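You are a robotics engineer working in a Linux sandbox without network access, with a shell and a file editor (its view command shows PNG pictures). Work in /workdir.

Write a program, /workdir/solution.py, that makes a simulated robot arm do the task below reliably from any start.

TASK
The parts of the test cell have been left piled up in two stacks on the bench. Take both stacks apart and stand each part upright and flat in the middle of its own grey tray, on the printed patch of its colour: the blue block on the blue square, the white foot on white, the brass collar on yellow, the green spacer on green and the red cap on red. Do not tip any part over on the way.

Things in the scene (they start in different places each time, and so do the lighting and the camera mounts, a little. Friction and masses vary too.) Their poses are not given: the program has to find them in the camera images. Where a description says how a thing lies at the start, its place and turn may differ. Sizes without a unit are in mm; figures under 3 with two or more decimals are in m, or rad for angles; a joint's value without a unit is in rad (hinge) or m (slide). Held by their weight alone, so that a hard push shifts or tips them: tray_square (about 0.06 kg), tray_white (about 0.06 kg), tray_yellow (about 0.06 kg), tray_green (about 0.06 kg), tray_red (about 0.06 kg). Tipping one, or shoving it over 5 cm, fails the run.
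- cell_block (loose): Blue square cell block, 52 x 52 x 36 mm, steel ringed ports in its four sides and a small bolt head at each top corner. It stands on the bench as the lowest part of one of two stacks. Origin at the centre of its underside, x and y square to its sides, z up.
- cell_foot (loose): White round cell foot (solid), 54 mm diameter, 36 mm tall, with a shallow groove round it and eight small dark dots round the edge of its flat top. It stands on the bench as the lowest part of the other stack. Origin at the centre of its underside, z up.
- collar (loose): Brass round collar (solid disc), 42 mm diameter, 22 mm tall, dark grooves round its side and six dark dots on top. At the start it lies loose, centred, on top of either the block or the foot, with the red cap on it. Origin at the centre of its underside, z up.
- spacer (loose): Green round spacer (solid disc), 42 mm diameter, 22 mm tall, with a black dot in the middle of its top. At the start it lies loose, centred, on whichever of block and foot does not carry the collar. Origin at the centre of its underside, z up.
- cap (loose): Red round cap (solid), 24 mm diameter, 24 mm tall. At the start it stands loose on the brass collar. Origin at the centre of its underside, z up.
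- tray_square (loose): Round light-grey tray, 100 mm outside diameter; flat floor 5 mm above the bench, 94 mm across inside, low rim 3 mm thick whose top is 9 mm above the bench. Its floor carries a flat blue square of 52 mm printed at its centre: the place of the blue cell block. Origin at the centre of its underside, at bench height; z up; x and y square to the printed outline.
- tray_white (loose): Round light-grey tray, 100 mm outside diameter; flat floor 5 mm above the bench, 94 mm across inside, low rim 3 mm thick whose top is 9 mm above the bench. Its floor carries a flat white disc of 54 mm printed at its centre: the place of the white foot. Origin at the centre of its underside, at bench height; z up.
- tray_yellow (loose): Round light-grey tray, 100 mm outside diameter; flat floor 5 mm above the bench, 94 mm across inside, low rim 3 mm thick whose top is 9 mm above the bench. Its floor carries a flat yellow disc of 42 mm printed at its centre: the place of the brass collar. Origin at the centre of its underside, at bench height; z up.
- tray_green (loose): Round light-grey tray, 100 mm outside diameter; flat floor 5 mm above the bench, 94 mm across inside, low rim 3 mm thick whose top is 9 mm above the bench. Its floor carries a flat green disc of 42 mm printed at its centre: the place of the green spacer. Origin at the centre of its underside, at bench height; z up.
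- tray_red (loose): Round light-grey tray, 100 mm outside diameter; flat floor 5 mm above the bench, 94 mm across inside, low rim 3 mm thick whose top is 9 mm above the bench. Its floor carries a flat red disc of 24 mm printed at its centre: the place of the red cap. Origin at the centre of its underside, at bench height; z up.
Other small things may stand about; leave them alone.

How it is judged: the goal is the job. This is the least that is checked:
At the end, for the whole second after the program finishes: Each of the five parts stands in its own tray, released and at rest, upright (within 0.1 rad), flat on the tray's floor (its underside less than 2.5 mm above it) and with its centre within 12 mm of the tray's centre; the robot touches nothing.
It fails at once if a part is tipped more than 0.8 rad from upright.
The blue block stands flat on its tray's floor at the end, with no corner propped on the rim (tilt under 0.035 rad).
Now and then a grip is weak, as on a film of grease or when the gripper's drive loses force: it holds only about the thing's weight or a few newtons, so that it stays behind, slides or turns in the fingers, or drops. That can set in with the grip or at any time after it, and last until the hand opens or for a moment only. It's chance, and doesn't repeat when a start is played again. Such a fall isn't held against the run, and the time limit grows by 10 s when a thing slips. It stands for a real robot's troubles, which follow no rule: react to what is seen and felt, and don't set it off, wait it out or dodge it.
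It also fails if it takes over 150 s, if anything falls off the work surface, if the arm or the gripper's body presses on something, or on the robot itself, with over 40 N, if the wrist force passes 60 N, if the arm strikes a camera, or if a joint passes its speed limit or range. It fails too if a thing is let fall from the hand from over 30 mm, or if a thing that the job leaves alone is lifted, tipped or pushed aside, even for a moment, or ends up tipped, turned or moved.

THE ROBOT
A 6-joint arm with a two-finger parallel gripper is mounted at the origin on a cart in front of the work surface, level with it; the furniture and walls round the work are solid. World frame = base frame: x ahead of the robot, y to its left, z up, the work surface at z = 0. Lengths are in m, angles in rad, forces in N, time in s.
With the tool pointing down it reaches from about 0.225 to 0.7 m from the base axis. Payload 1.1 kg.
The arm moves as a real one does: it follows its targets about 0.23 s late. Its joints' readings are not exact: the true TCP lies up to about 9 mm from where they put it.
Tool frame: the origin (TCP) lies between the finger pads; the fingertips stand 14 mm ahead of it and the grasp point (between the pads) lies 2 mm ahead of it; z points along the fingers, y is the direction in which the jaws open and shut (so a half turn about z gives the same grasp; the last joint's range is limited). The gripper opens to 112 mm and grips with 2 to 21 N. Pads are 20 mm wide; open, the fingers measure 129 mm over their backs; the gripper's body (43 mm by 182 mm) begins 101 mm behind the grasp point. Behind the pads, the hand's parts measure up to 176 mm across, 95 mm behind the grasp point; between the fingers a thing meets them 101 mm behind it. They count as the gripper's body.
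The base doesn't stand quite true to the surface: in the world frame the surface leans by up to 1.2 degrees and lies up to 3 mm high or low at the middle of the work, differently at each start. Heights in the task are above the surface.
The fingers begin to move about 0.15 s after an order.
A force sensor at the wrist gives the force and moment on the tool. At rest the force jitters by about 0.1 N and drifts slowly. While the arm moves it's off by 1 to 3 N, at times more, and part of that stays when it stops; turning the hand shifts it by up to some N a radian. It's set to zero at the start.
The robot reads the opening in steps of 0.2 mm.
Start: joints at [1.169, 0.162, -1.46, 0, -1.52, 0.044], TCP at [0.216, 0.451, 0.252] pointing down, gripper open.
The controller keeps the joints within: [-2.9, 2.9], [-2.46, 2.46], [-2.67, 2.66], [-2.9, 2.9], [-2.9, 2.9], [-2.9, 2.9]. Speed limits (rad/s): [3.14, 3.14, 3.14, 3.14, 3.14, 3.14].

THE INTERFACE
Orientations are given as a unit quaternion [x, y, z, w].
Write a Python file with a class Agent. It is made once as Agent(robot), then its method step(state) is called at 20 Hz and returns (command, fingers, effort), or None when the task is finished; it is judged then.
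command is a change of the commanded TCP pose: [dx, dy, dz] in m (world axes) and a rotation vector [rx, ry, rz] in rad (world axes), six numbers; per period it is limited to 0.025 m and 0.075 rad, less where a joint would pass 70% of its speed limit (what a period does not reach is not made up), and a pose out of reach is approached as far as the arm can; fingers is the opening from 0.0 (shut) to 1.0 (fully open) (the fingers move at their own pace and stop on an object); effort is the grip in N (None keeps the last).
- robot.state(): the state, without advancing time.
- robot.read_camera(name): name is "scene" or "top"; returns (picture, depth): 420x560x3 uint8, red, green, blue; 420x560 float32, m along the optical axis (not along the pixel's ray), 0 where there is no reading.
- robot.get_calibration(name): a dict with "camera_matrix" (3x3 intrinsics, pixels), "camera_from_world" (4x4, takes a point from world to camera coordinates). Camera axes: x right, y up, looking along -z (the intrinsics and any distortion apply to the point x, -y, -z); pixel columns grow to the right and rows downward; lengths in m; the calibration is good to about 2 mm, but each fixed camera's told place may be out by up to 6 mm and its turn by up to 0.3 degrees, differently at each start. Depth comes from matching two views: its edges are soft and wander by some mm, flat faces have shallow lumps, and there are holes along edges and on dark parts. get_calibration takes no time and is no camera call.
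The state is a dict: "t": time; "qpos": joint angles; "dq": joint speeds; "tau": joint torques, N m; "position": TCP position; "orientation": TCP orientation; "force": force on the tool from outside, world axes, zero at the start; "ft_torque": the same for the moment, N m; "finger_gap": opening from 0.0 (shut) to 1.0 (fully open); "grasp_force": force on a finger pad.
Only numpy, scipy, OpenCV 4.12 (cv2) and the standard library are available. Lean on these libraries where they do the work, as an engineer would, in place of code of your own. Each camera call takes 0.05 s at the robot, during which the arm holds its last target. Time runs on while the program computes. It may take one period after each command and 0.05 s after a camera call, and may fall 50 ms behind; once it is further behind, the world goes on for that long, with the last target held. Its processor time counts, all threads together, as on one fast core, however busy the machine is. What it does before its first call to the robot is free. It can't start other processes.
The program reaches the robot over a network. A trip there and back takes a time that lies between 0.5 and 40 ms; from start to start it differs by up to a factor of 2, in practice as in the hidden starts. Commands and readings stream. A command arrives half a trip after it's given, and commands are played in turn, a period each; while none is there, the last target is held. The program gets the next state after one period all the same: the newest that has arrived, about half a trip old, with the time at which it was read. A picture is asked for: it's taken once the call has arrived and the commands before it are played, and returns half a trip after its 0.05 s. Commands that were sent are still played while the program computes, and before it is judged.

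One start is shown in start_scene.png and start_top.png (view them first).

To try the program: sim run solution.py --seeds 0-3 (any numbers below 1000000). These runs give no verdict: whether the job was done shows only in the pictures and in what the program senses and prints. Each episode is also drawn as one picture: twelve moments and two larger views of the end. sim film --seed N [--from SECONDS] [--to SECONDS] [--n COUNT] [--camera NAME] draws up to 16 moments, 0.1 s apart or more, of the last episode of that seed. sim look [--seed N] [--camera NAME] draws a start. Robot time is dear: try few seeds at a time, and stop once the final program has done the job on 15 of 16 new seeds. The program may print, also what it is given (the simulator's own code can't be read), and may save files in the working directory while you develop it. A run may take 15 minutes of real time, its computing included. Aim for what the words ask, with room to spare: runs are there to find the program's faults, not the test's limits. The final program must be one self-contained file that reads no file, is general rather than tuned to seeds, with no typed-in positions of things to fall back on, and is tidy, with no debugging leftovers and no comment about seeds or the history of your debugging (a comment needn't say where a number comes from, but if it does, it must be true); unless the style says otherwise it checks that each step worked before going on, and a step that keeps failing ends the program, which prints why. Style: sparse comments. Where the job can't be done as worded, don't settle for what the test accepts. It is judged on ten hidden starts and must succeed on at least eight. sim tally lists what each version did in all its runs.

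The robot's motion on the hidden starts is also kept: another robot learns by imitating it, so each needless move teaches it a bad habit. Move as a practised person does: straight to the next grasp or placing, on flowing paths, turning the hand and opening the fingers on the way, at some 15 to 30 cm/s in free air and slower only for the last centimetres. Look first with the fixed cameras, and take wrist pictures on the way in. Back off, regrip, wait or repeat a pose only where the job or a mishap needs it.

View /workdir/start_scene.png

View /workdir/start_top.png

```bash
cd /workdir; ls -la; sim --help; sim run --help; sim film --help; sim look --help; python3 -V; nproc
```

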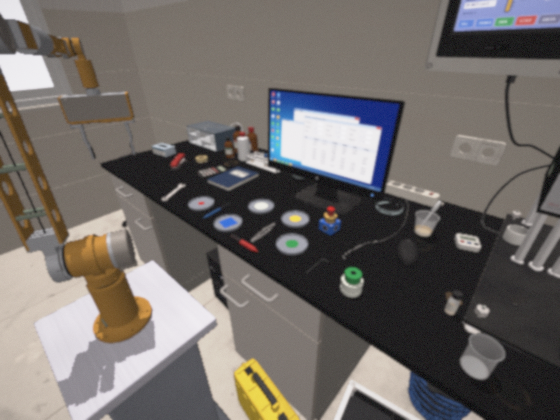

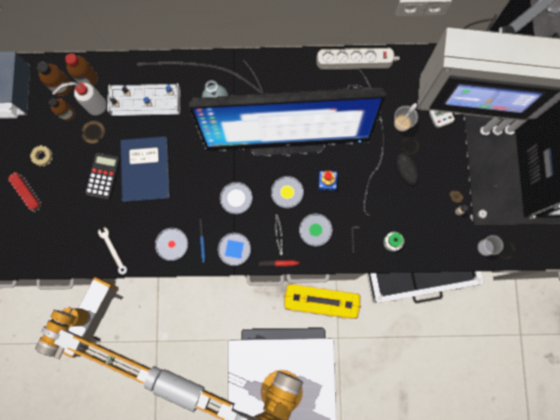

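```text
total 676
drwxr-xr-x  3 agent agent   4096 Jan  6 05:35 .
drwxr-xr-x 23 root  root    4096 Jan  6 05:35 ..
drwxr-xr-x  2 agent agent   4096 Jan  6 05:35 pics
-rw-r--r--  1 agent agent 368118 Jan  1  1970 start_scene.png
-rw-r--r--  1 agent agent 309516 Jan  1  1970 start_top.png
usage: sim [-h] {run,look,film,tally} ...

positional arguments:
  {run,look,film,tally}

options:
  -h, --help            show this help message and exit
usage: sim run [-h] [--seeds SEEDS] [--film] program

positional arguments:
  program

options:
  -h, --help     show this help message and exit
  --seeds SEEDS
  --film
usage: sim film [-h] [--seed SEED] [--from START] [--to STOP] [--n N]
                [--camera CAMERA]

options:
  -h, --help       show this help message and exit
  --seed SEED
  --from START
  --to STOP
  --n N
  --camera CAMERA
usage: sim look [-h] [--seed SEED] [--camera CAMERA]

options:
  -h, --help       show this help message and exit
  --seed SEED
  --camera CAMERA
Python 3.13.15
4
```

```bash
cd /workdir; mkdir -p data; cat > grab.py <<'E'
import numpy as np, pickle, time, os
class Agent:
    def __init__(s, robot):
        s.r=robot
    def step(s, st):
        d={'st':st}
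        for n in ('top','scene'):
            d[n]=[s.r.read_camera(n) for _ in range(4)]
            d[n+'_cal']=s.r.get_calibration(n)
        d['st2']=s.r.state()
        k=len(os.listdir('data'))
        pickle.dump(d,open(f'data/g{k}.pkl','wb'))
        print(k,st,d['top_cal'],d['scene_cal'],d['st2']['t'], dir(s.r))
        return None
E
sim run grab.py --seeds 0-1; ls data pics
```

```text
seed 0: ran (2.02 s)
  peaks (forces smoothed over 0.04 s; joint_speed as a share of its limit): {'wrist_N': 0.05, 'joint_speed': 0.0}
  printed:
    1 {'t': 0.0, 'qpos': array([ 1.1713561 ,  0.16149354, -1.45996454,  0.00292977, -1.51720411,
            0.04374808]), 'dq': array([ 1.63739643e-03, -4.75741267e-04, -7.16941551e-04,  6.33364591e-04,
           -9.39485066e-04, -7.05859759e-06]), 'tau': array([-8.18148082e-03, -1.20421937e+01,  9.04415295e+00, -4.95075506e-01,
           -2.73242871e-02,  1.64145508e-02]), 'position': array([0.21400199, 0.45283007, 0.25233376]), 'orientation': array([ 8.45267323e-01,  5.34339655e-01,  3.67919683e-04, -2.03754696e-03]), 'force': array([0., 0., 0.]), 'ft_torque': array([-3.51994197e-05, -4.95267080e-04,  2.99592207e-04]), 'grasp_force': 0.0, 'finger_gap': 0.9992114695340502} {'camera_matrix': array([[566.1052929 ,   0.        , 280.41708957],
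           [  0.        , 566.1052929 , 209.38990033],
           [  0.        ,   0.        ,   1.        ]]), 'camera_from_world': array([[ 2.57726419e-03, -9.99955801e-01, -9.04182949e-03,
             7.07336236e-04],
           [ 9.82098215e-01,  8.27974039e-04,  1.88367754e-01,
            -5.62258397e-01],
           [-1.88351942e-01, -9.36543807e-03,  9.82056941e-01,
            -1.68207835e+00],
           [ 0.00000000e+00,  0.00000000e+00,  0.00000000e+00,
             1.00000000e+00]])} {'camera_matrix': array([[278.67941254,   0.        , 278.06537559],
           [  0.        , 278.67941254, 212.31797914],
           [  0.        ,   0.        ,   1.        ]]), 'camera_from_world': array([[ 0.67932762, -0.73288206, -0.03738804, -0.38134589],
           [ 0.38520744,  0.31276698,  0.86821198, -0.25484765],
           [-0.62460324, -0.60420254,  0.49478287, -0.65508281],
           [ 0.        ,  0.        ,  0.        ,  1.        ]])} 0.7 ['PlanningError', '__class__', '__delattr__', '__dict__', '__dir__', '__doc__', '__eq__', '__format__', '__ge__', '__getattribute__', '__getstate__', '__gt__', '__hash__', '__init__', '__init_subclass__', '__le__', '__lt__', '__module__', '__ne__', '__new__', '__reduce__', '__reduce_ex__', '__repr__', '__setattr__', '__sizeof__', '__str__', '__subclasshook__', '__weakref__', 'get_calibration', 'read_camera', 'state']
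seed 1: ran (1.94 s)
  peaks (forces smoothed over 0.04 s; joint_speed as a share of its limit): {'wrist_N': 0.2, 'joint_speed': 0.0}
  printed:
    0 {'t': 0.0, 'qpos': array([ 1.17146926,  0.16150214, -1.45996627,  0.00282167, -1.52345629,
            0.04186476]), 'dq': array([ 6.75676309e-03,  8.27127074e-05, -1.04555351e-03,  3.97834884e-03,
            1.60567039e-03,  2.79753615e-03]), 'tau': array([ -0.17041742, -11.87464544,   9.08932617,  -0.48343674,
             0.08107488,   0.03817929]), 'position': array([0.21324834, 0.45110685, 0.25233292]), 'orientation': array([ 8.44729441e-01,  5.35189135e-01, -2.17212146e-03, -2.07827719e-04]), 'force': array([0., 0., 0.]), 'ft_torque': array([0.00574043, 0.00382673, 0.00216306]), 'grasp_force': 0.0, 'finger_gap': 0.9992114695340502} {'camera_matrix': array([[566.1052929 ,   0.        , 280.41708957],
           [  0.        , 566.1052929 , 209.38990033],
           [  0.        ,   0.        ,   1.        ]]), 'camera_from_world': array([[-0.01901601, -0.99981608,  0.00248879, -0.00314047],
           [ 0.98791138, -0.01840643,  0.15392303, -0.53062755],
           [-0.15384891,  0.00538571,  0.98807971, -1.69379145],
           [ 0.        ,  0.        ,  0.        ,  1.        ]])} {'camera_matrix': array([[278.67941254,   0.        , 278.06537559],
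           [  0.        , 278.67941254, 212.31797914],
           [  0.        ,   0.        ,   1.        ]]), 'camera_from_world': array([[ 0.68328732, -0.73001251, -0.01414834, -0.39040959],
           [ 0.38027194,  0.33925677,  0.86040578, -0.26717894],
           [-0.62330706, -0.59328458,  0.50941312, -0.63424802],
           [ 0.        ,  0.        ,  0.        ,  1.        ]])} 0.625 ['PlanningError', '__class__', '__delattr__', '__dict__', '__dir__', '__doc__', '__eq__', '__format__', '__ge__', '__getattribute__', '__getstate__', '__gt__', '__hash__', '__init__', '__init_subclass__', '__le__', '__lt__', '__module__', '__ne__', '__new__', '__reduce__', '__reduce_ex__', '__repr__', '__setattr__', '__sizeof__', '__str__', '__subclasshook__', '__weakref__', 'get_calibration', 'read_camera', 'state']
2 run
data:
g0.pkl
g1.pkl

pics:
```

```bash
cd /workdir; cat > v.py <<'E'
import numpy as np,pickle,cv2,sys
d=pickle.load(open(sys.argv[1],'rb'))
rows=[]
for n,(x0,x1,y0,y1),s in (('top',(140,440,140,290),5),('scene',(160,410,175,310),6)):
    im,dp=d[n][0]
    K=d[n+'_cal']['camera_matrix'];T=np.linalg.inv(d[n+'_cal']['camera_from_world'])
    print(n,T[:3,3])
    v,u=np.mgrid[:420,:560]
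    P=np.stack([(u-K[0,2])/K[0,0]*dp,-(v-K[1,2])/K[1,1]*dp,-dp],-1)@T[:3,:3].T+T[:3,3]
    z=cv2.applyColorMap(np.clip((P[...,2]+.02)/.12*255,0,255).astype('u1'),cv2.COLORMAP_TURBO);z[dp==0]=0
    a=cv2.resize(im[y0:y1,x0:x1,::-1],None,fx=s,fy=s,interpolation=cv2.INTER_NEAREST)
    b=cv2.resize(z[y0:y1,x0:x1],None,fx=s,fy=s,interpolation=cv2.INTER_NEAREST)
    cv2.imwrite(f'v_{n}.png',np.vstack([a,b]))
    ims=np.array([x[0] for x in d[n]],float);ds=np.array([x[1] for x in d[n]])
    ok=(ds>0).all(0)
    print(ims.std(0).mean(),np.median(ds.std(0)[ok]))
E
python3 v.py data/g1.pkl
```

View /workdir/v_top.png

View /workdir/v_scene.png

```text
top [ 0.23536842 -0.01458056  1.75781447]
0.7116926784250989 0.004238423
scene [-0.05193884 -0.59557633  0.53112776]
1.3541094529169926 0.0016390047
```

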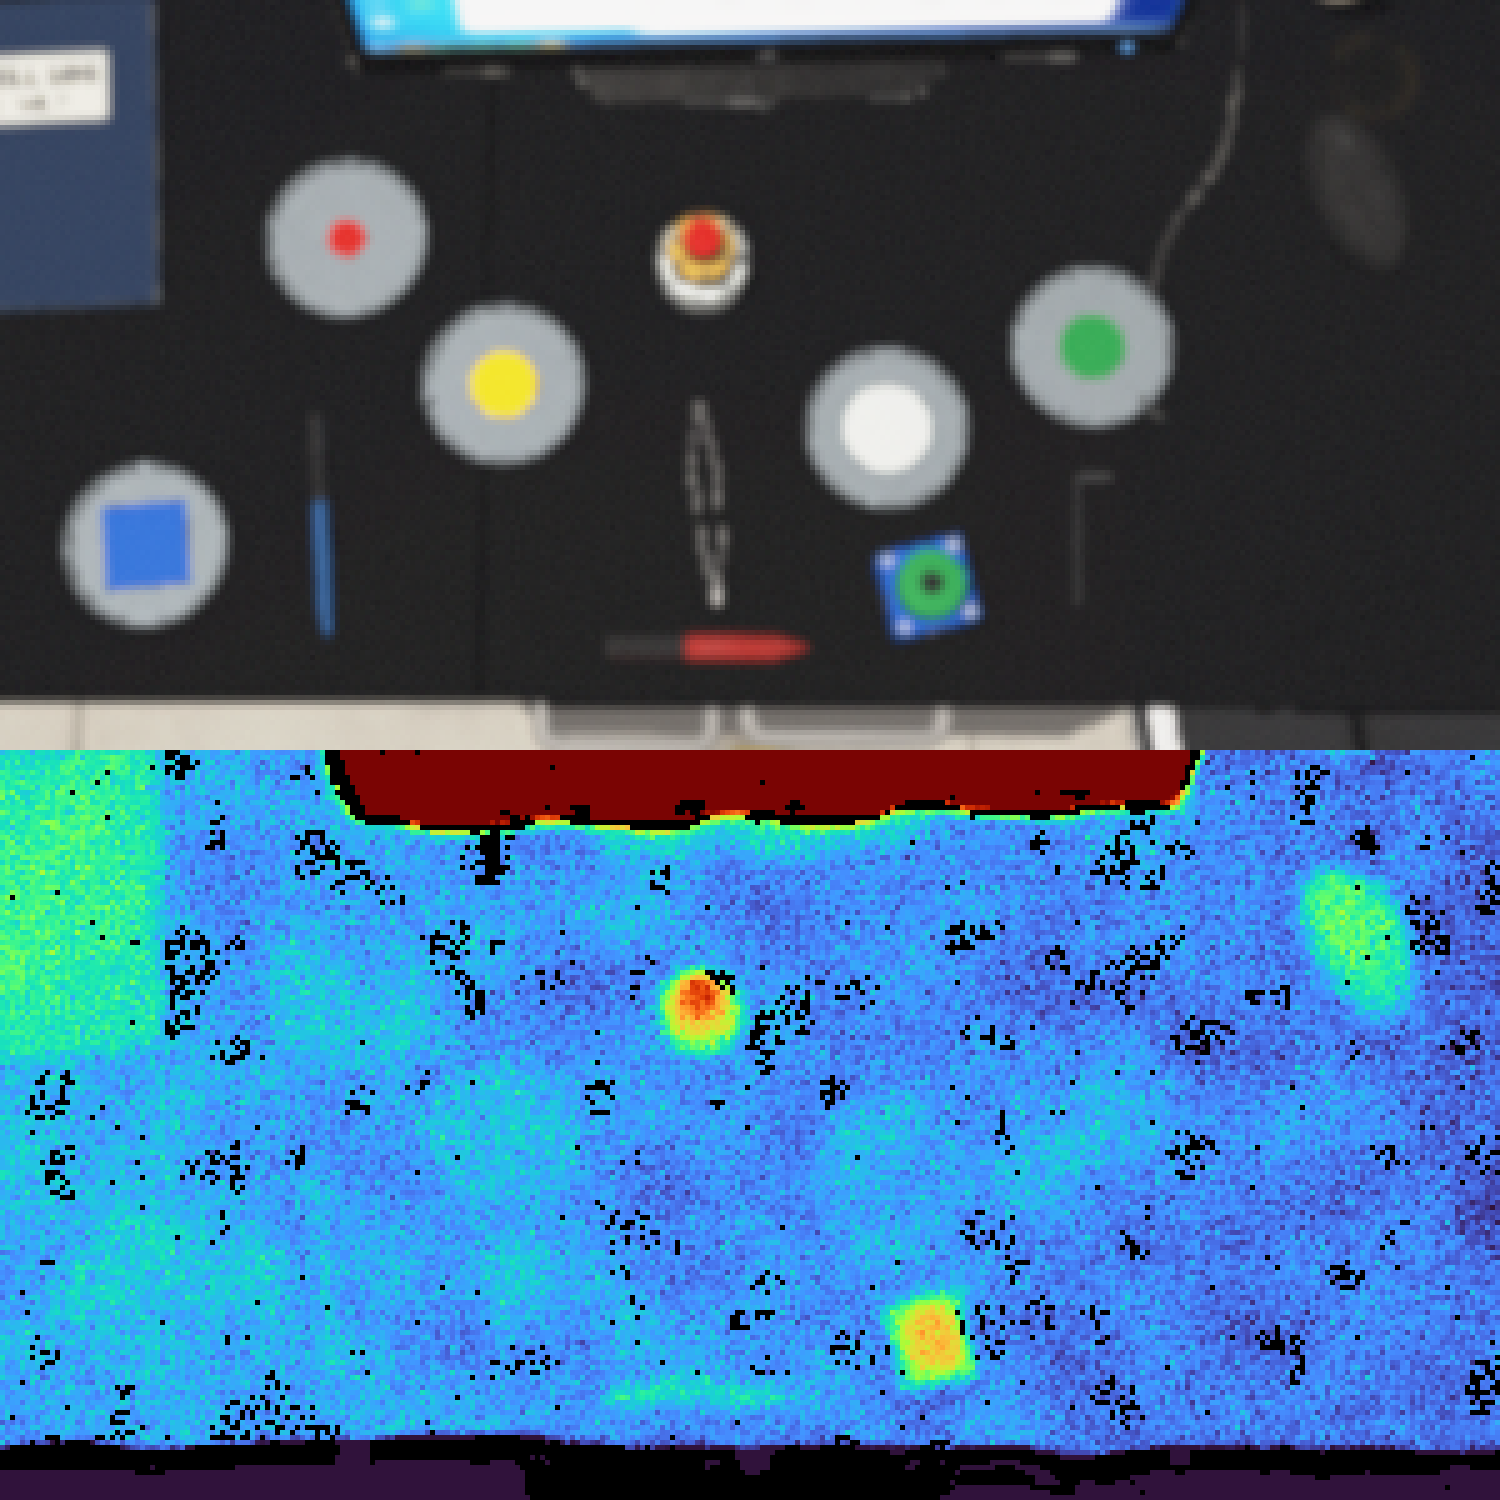

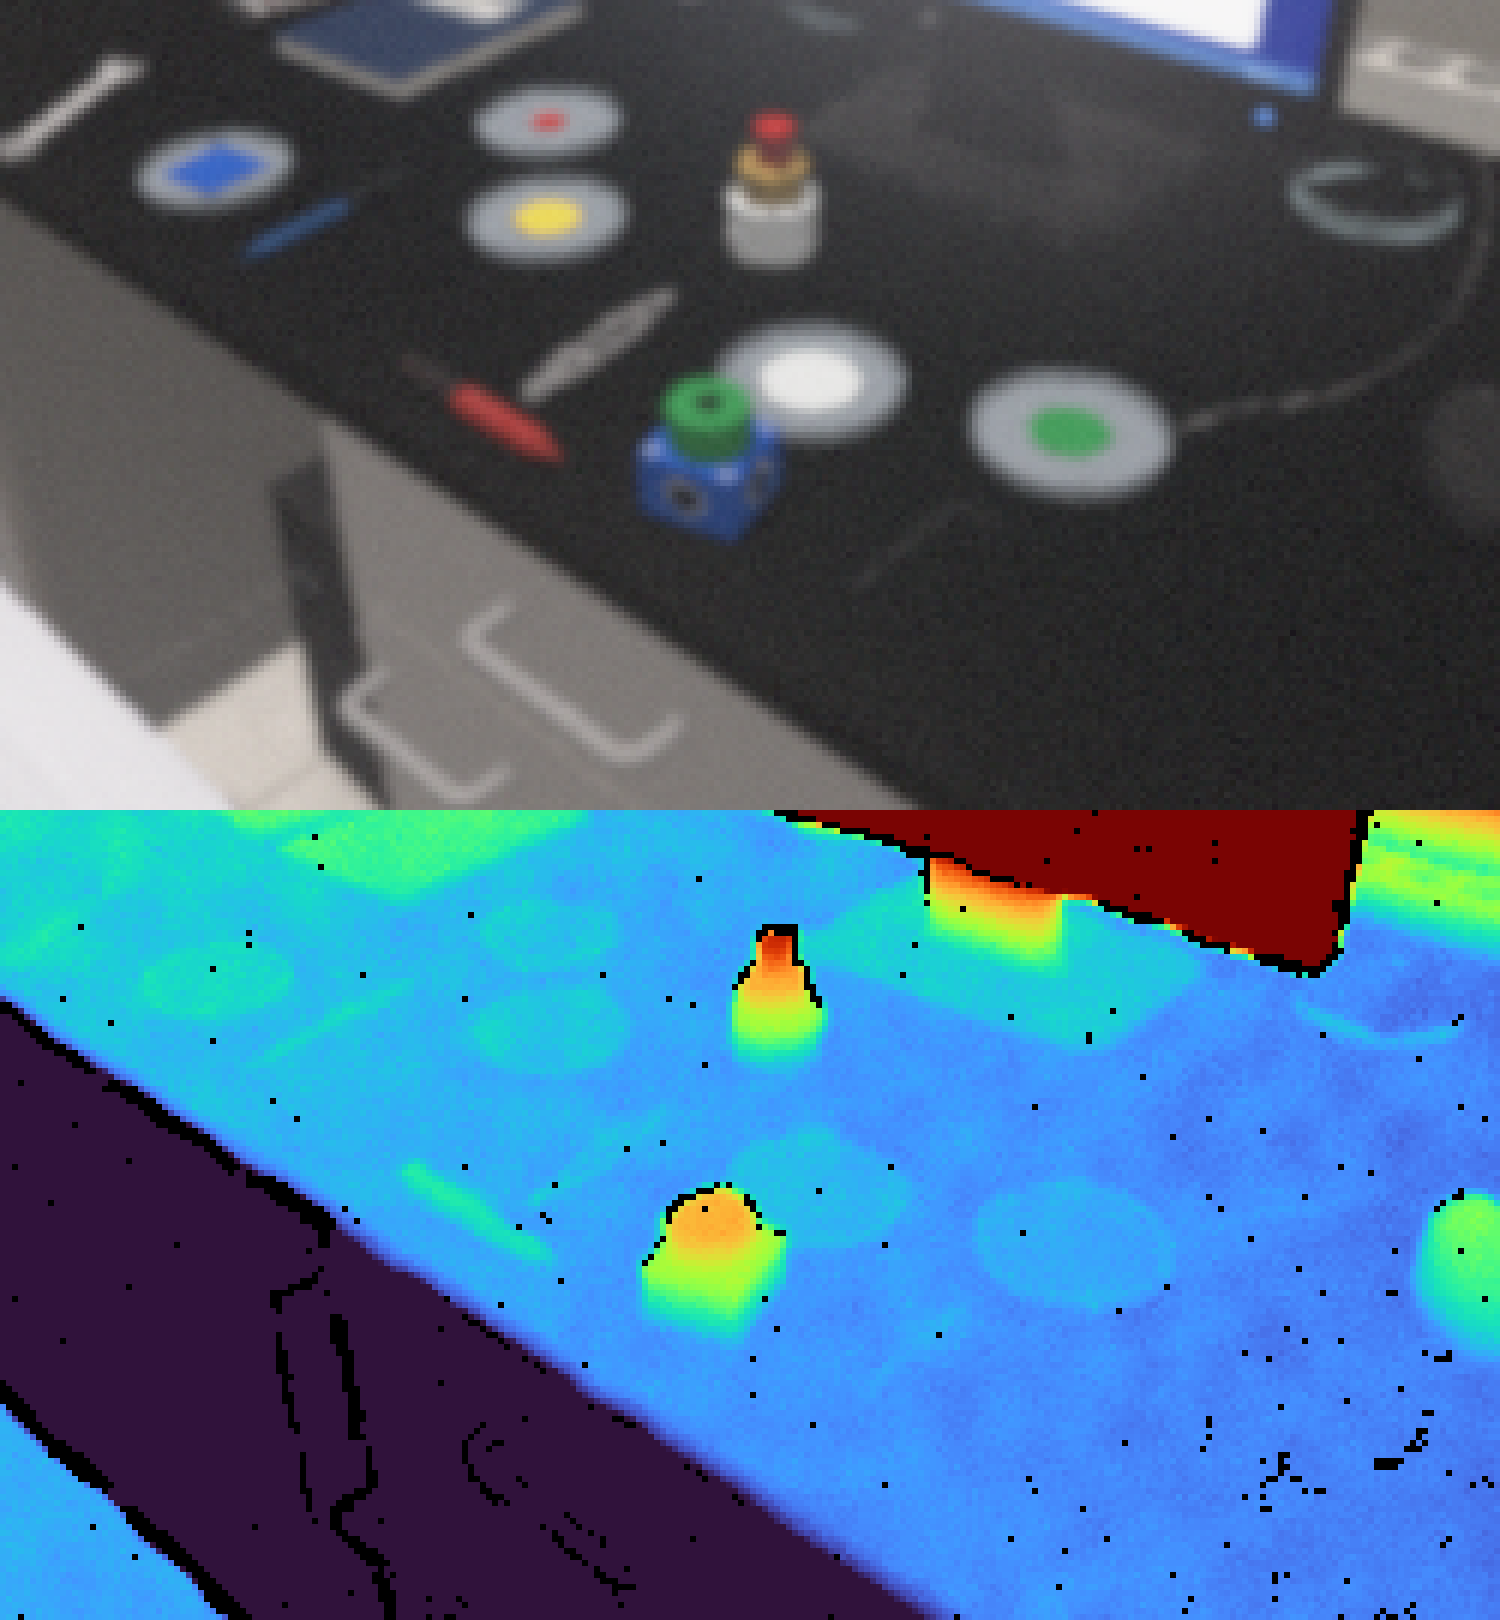

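```bash
cd /workdir; rm data/*; cat > grab.py <<'E'
import numpy as np, pickle
class Agent:
    def __init__(s, robot):
        s.r=robot
    def step(s, st):
        d={'st':st}
        for n in ('top','scene'):
            d[n]=[s.r.read_camera(n) for _ in range(2)]
            d[n+'_cal']=s.r.get_calibration(n)
        k='%05d'%(abs(d['top_cal']['camera_from_world'][1,3])*1e7%1e5)
        pickle.dump(d,open(f'data/g{k}.pkl','wb'))
        print(k)
        return None
E
sim run grab.py --seeds 0-15 | grep -v -e peaks -e printed | paste - -
cat > m.py <<'E'
import numpy as np,pickle,cv2,glob
o=[]
for f in sorted(glob.glob('data/g*.pkl')):
    d=pickle.load(open(f,'rb'));a=d['top'][0][0][110:300,120:460,::-1].copy()
    a=cv2.resize(a,None,fx=1.4,fy=1.4);cv2.putText(a,f[6:11],(0,15),0,.5,(0,255,255));o.append(a)
cv2.imwrite('m.png',np.vstack([np.hstack(o[i:i+4]) for i in range(0,16,4)]))
E
python3 m.py
```

View /workdir/m.png

```text
seed 0: ran (1.66 s)	    22583
seed 1: ran (1.62 s)	    06275
seed 2: ran (1.62 s)	    69364
seed 3: ran (1.64 s)	    12898
seed 4: ran (1.66 s)	    56484
seed 5: ran (1.66 s)	    19906
seed 6: ran (1.66 s)	    13672
seed 7: ran (1.6 s)	    22169
seed 8: ran (1.61 s)	    50307
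seed 9: ran (1.62 s)	    54591
seed 10: ran (1.62 s)	    87912
seed 11: ran (1.64 s)	    73747
seed 12: ran (1.66 s)	    03654
seed 13: ran (1.61 s)	    99986
seed 14: ran (1.62 s)	    06584
seed 15: ran (1.64 s)	    65134
16 run
```

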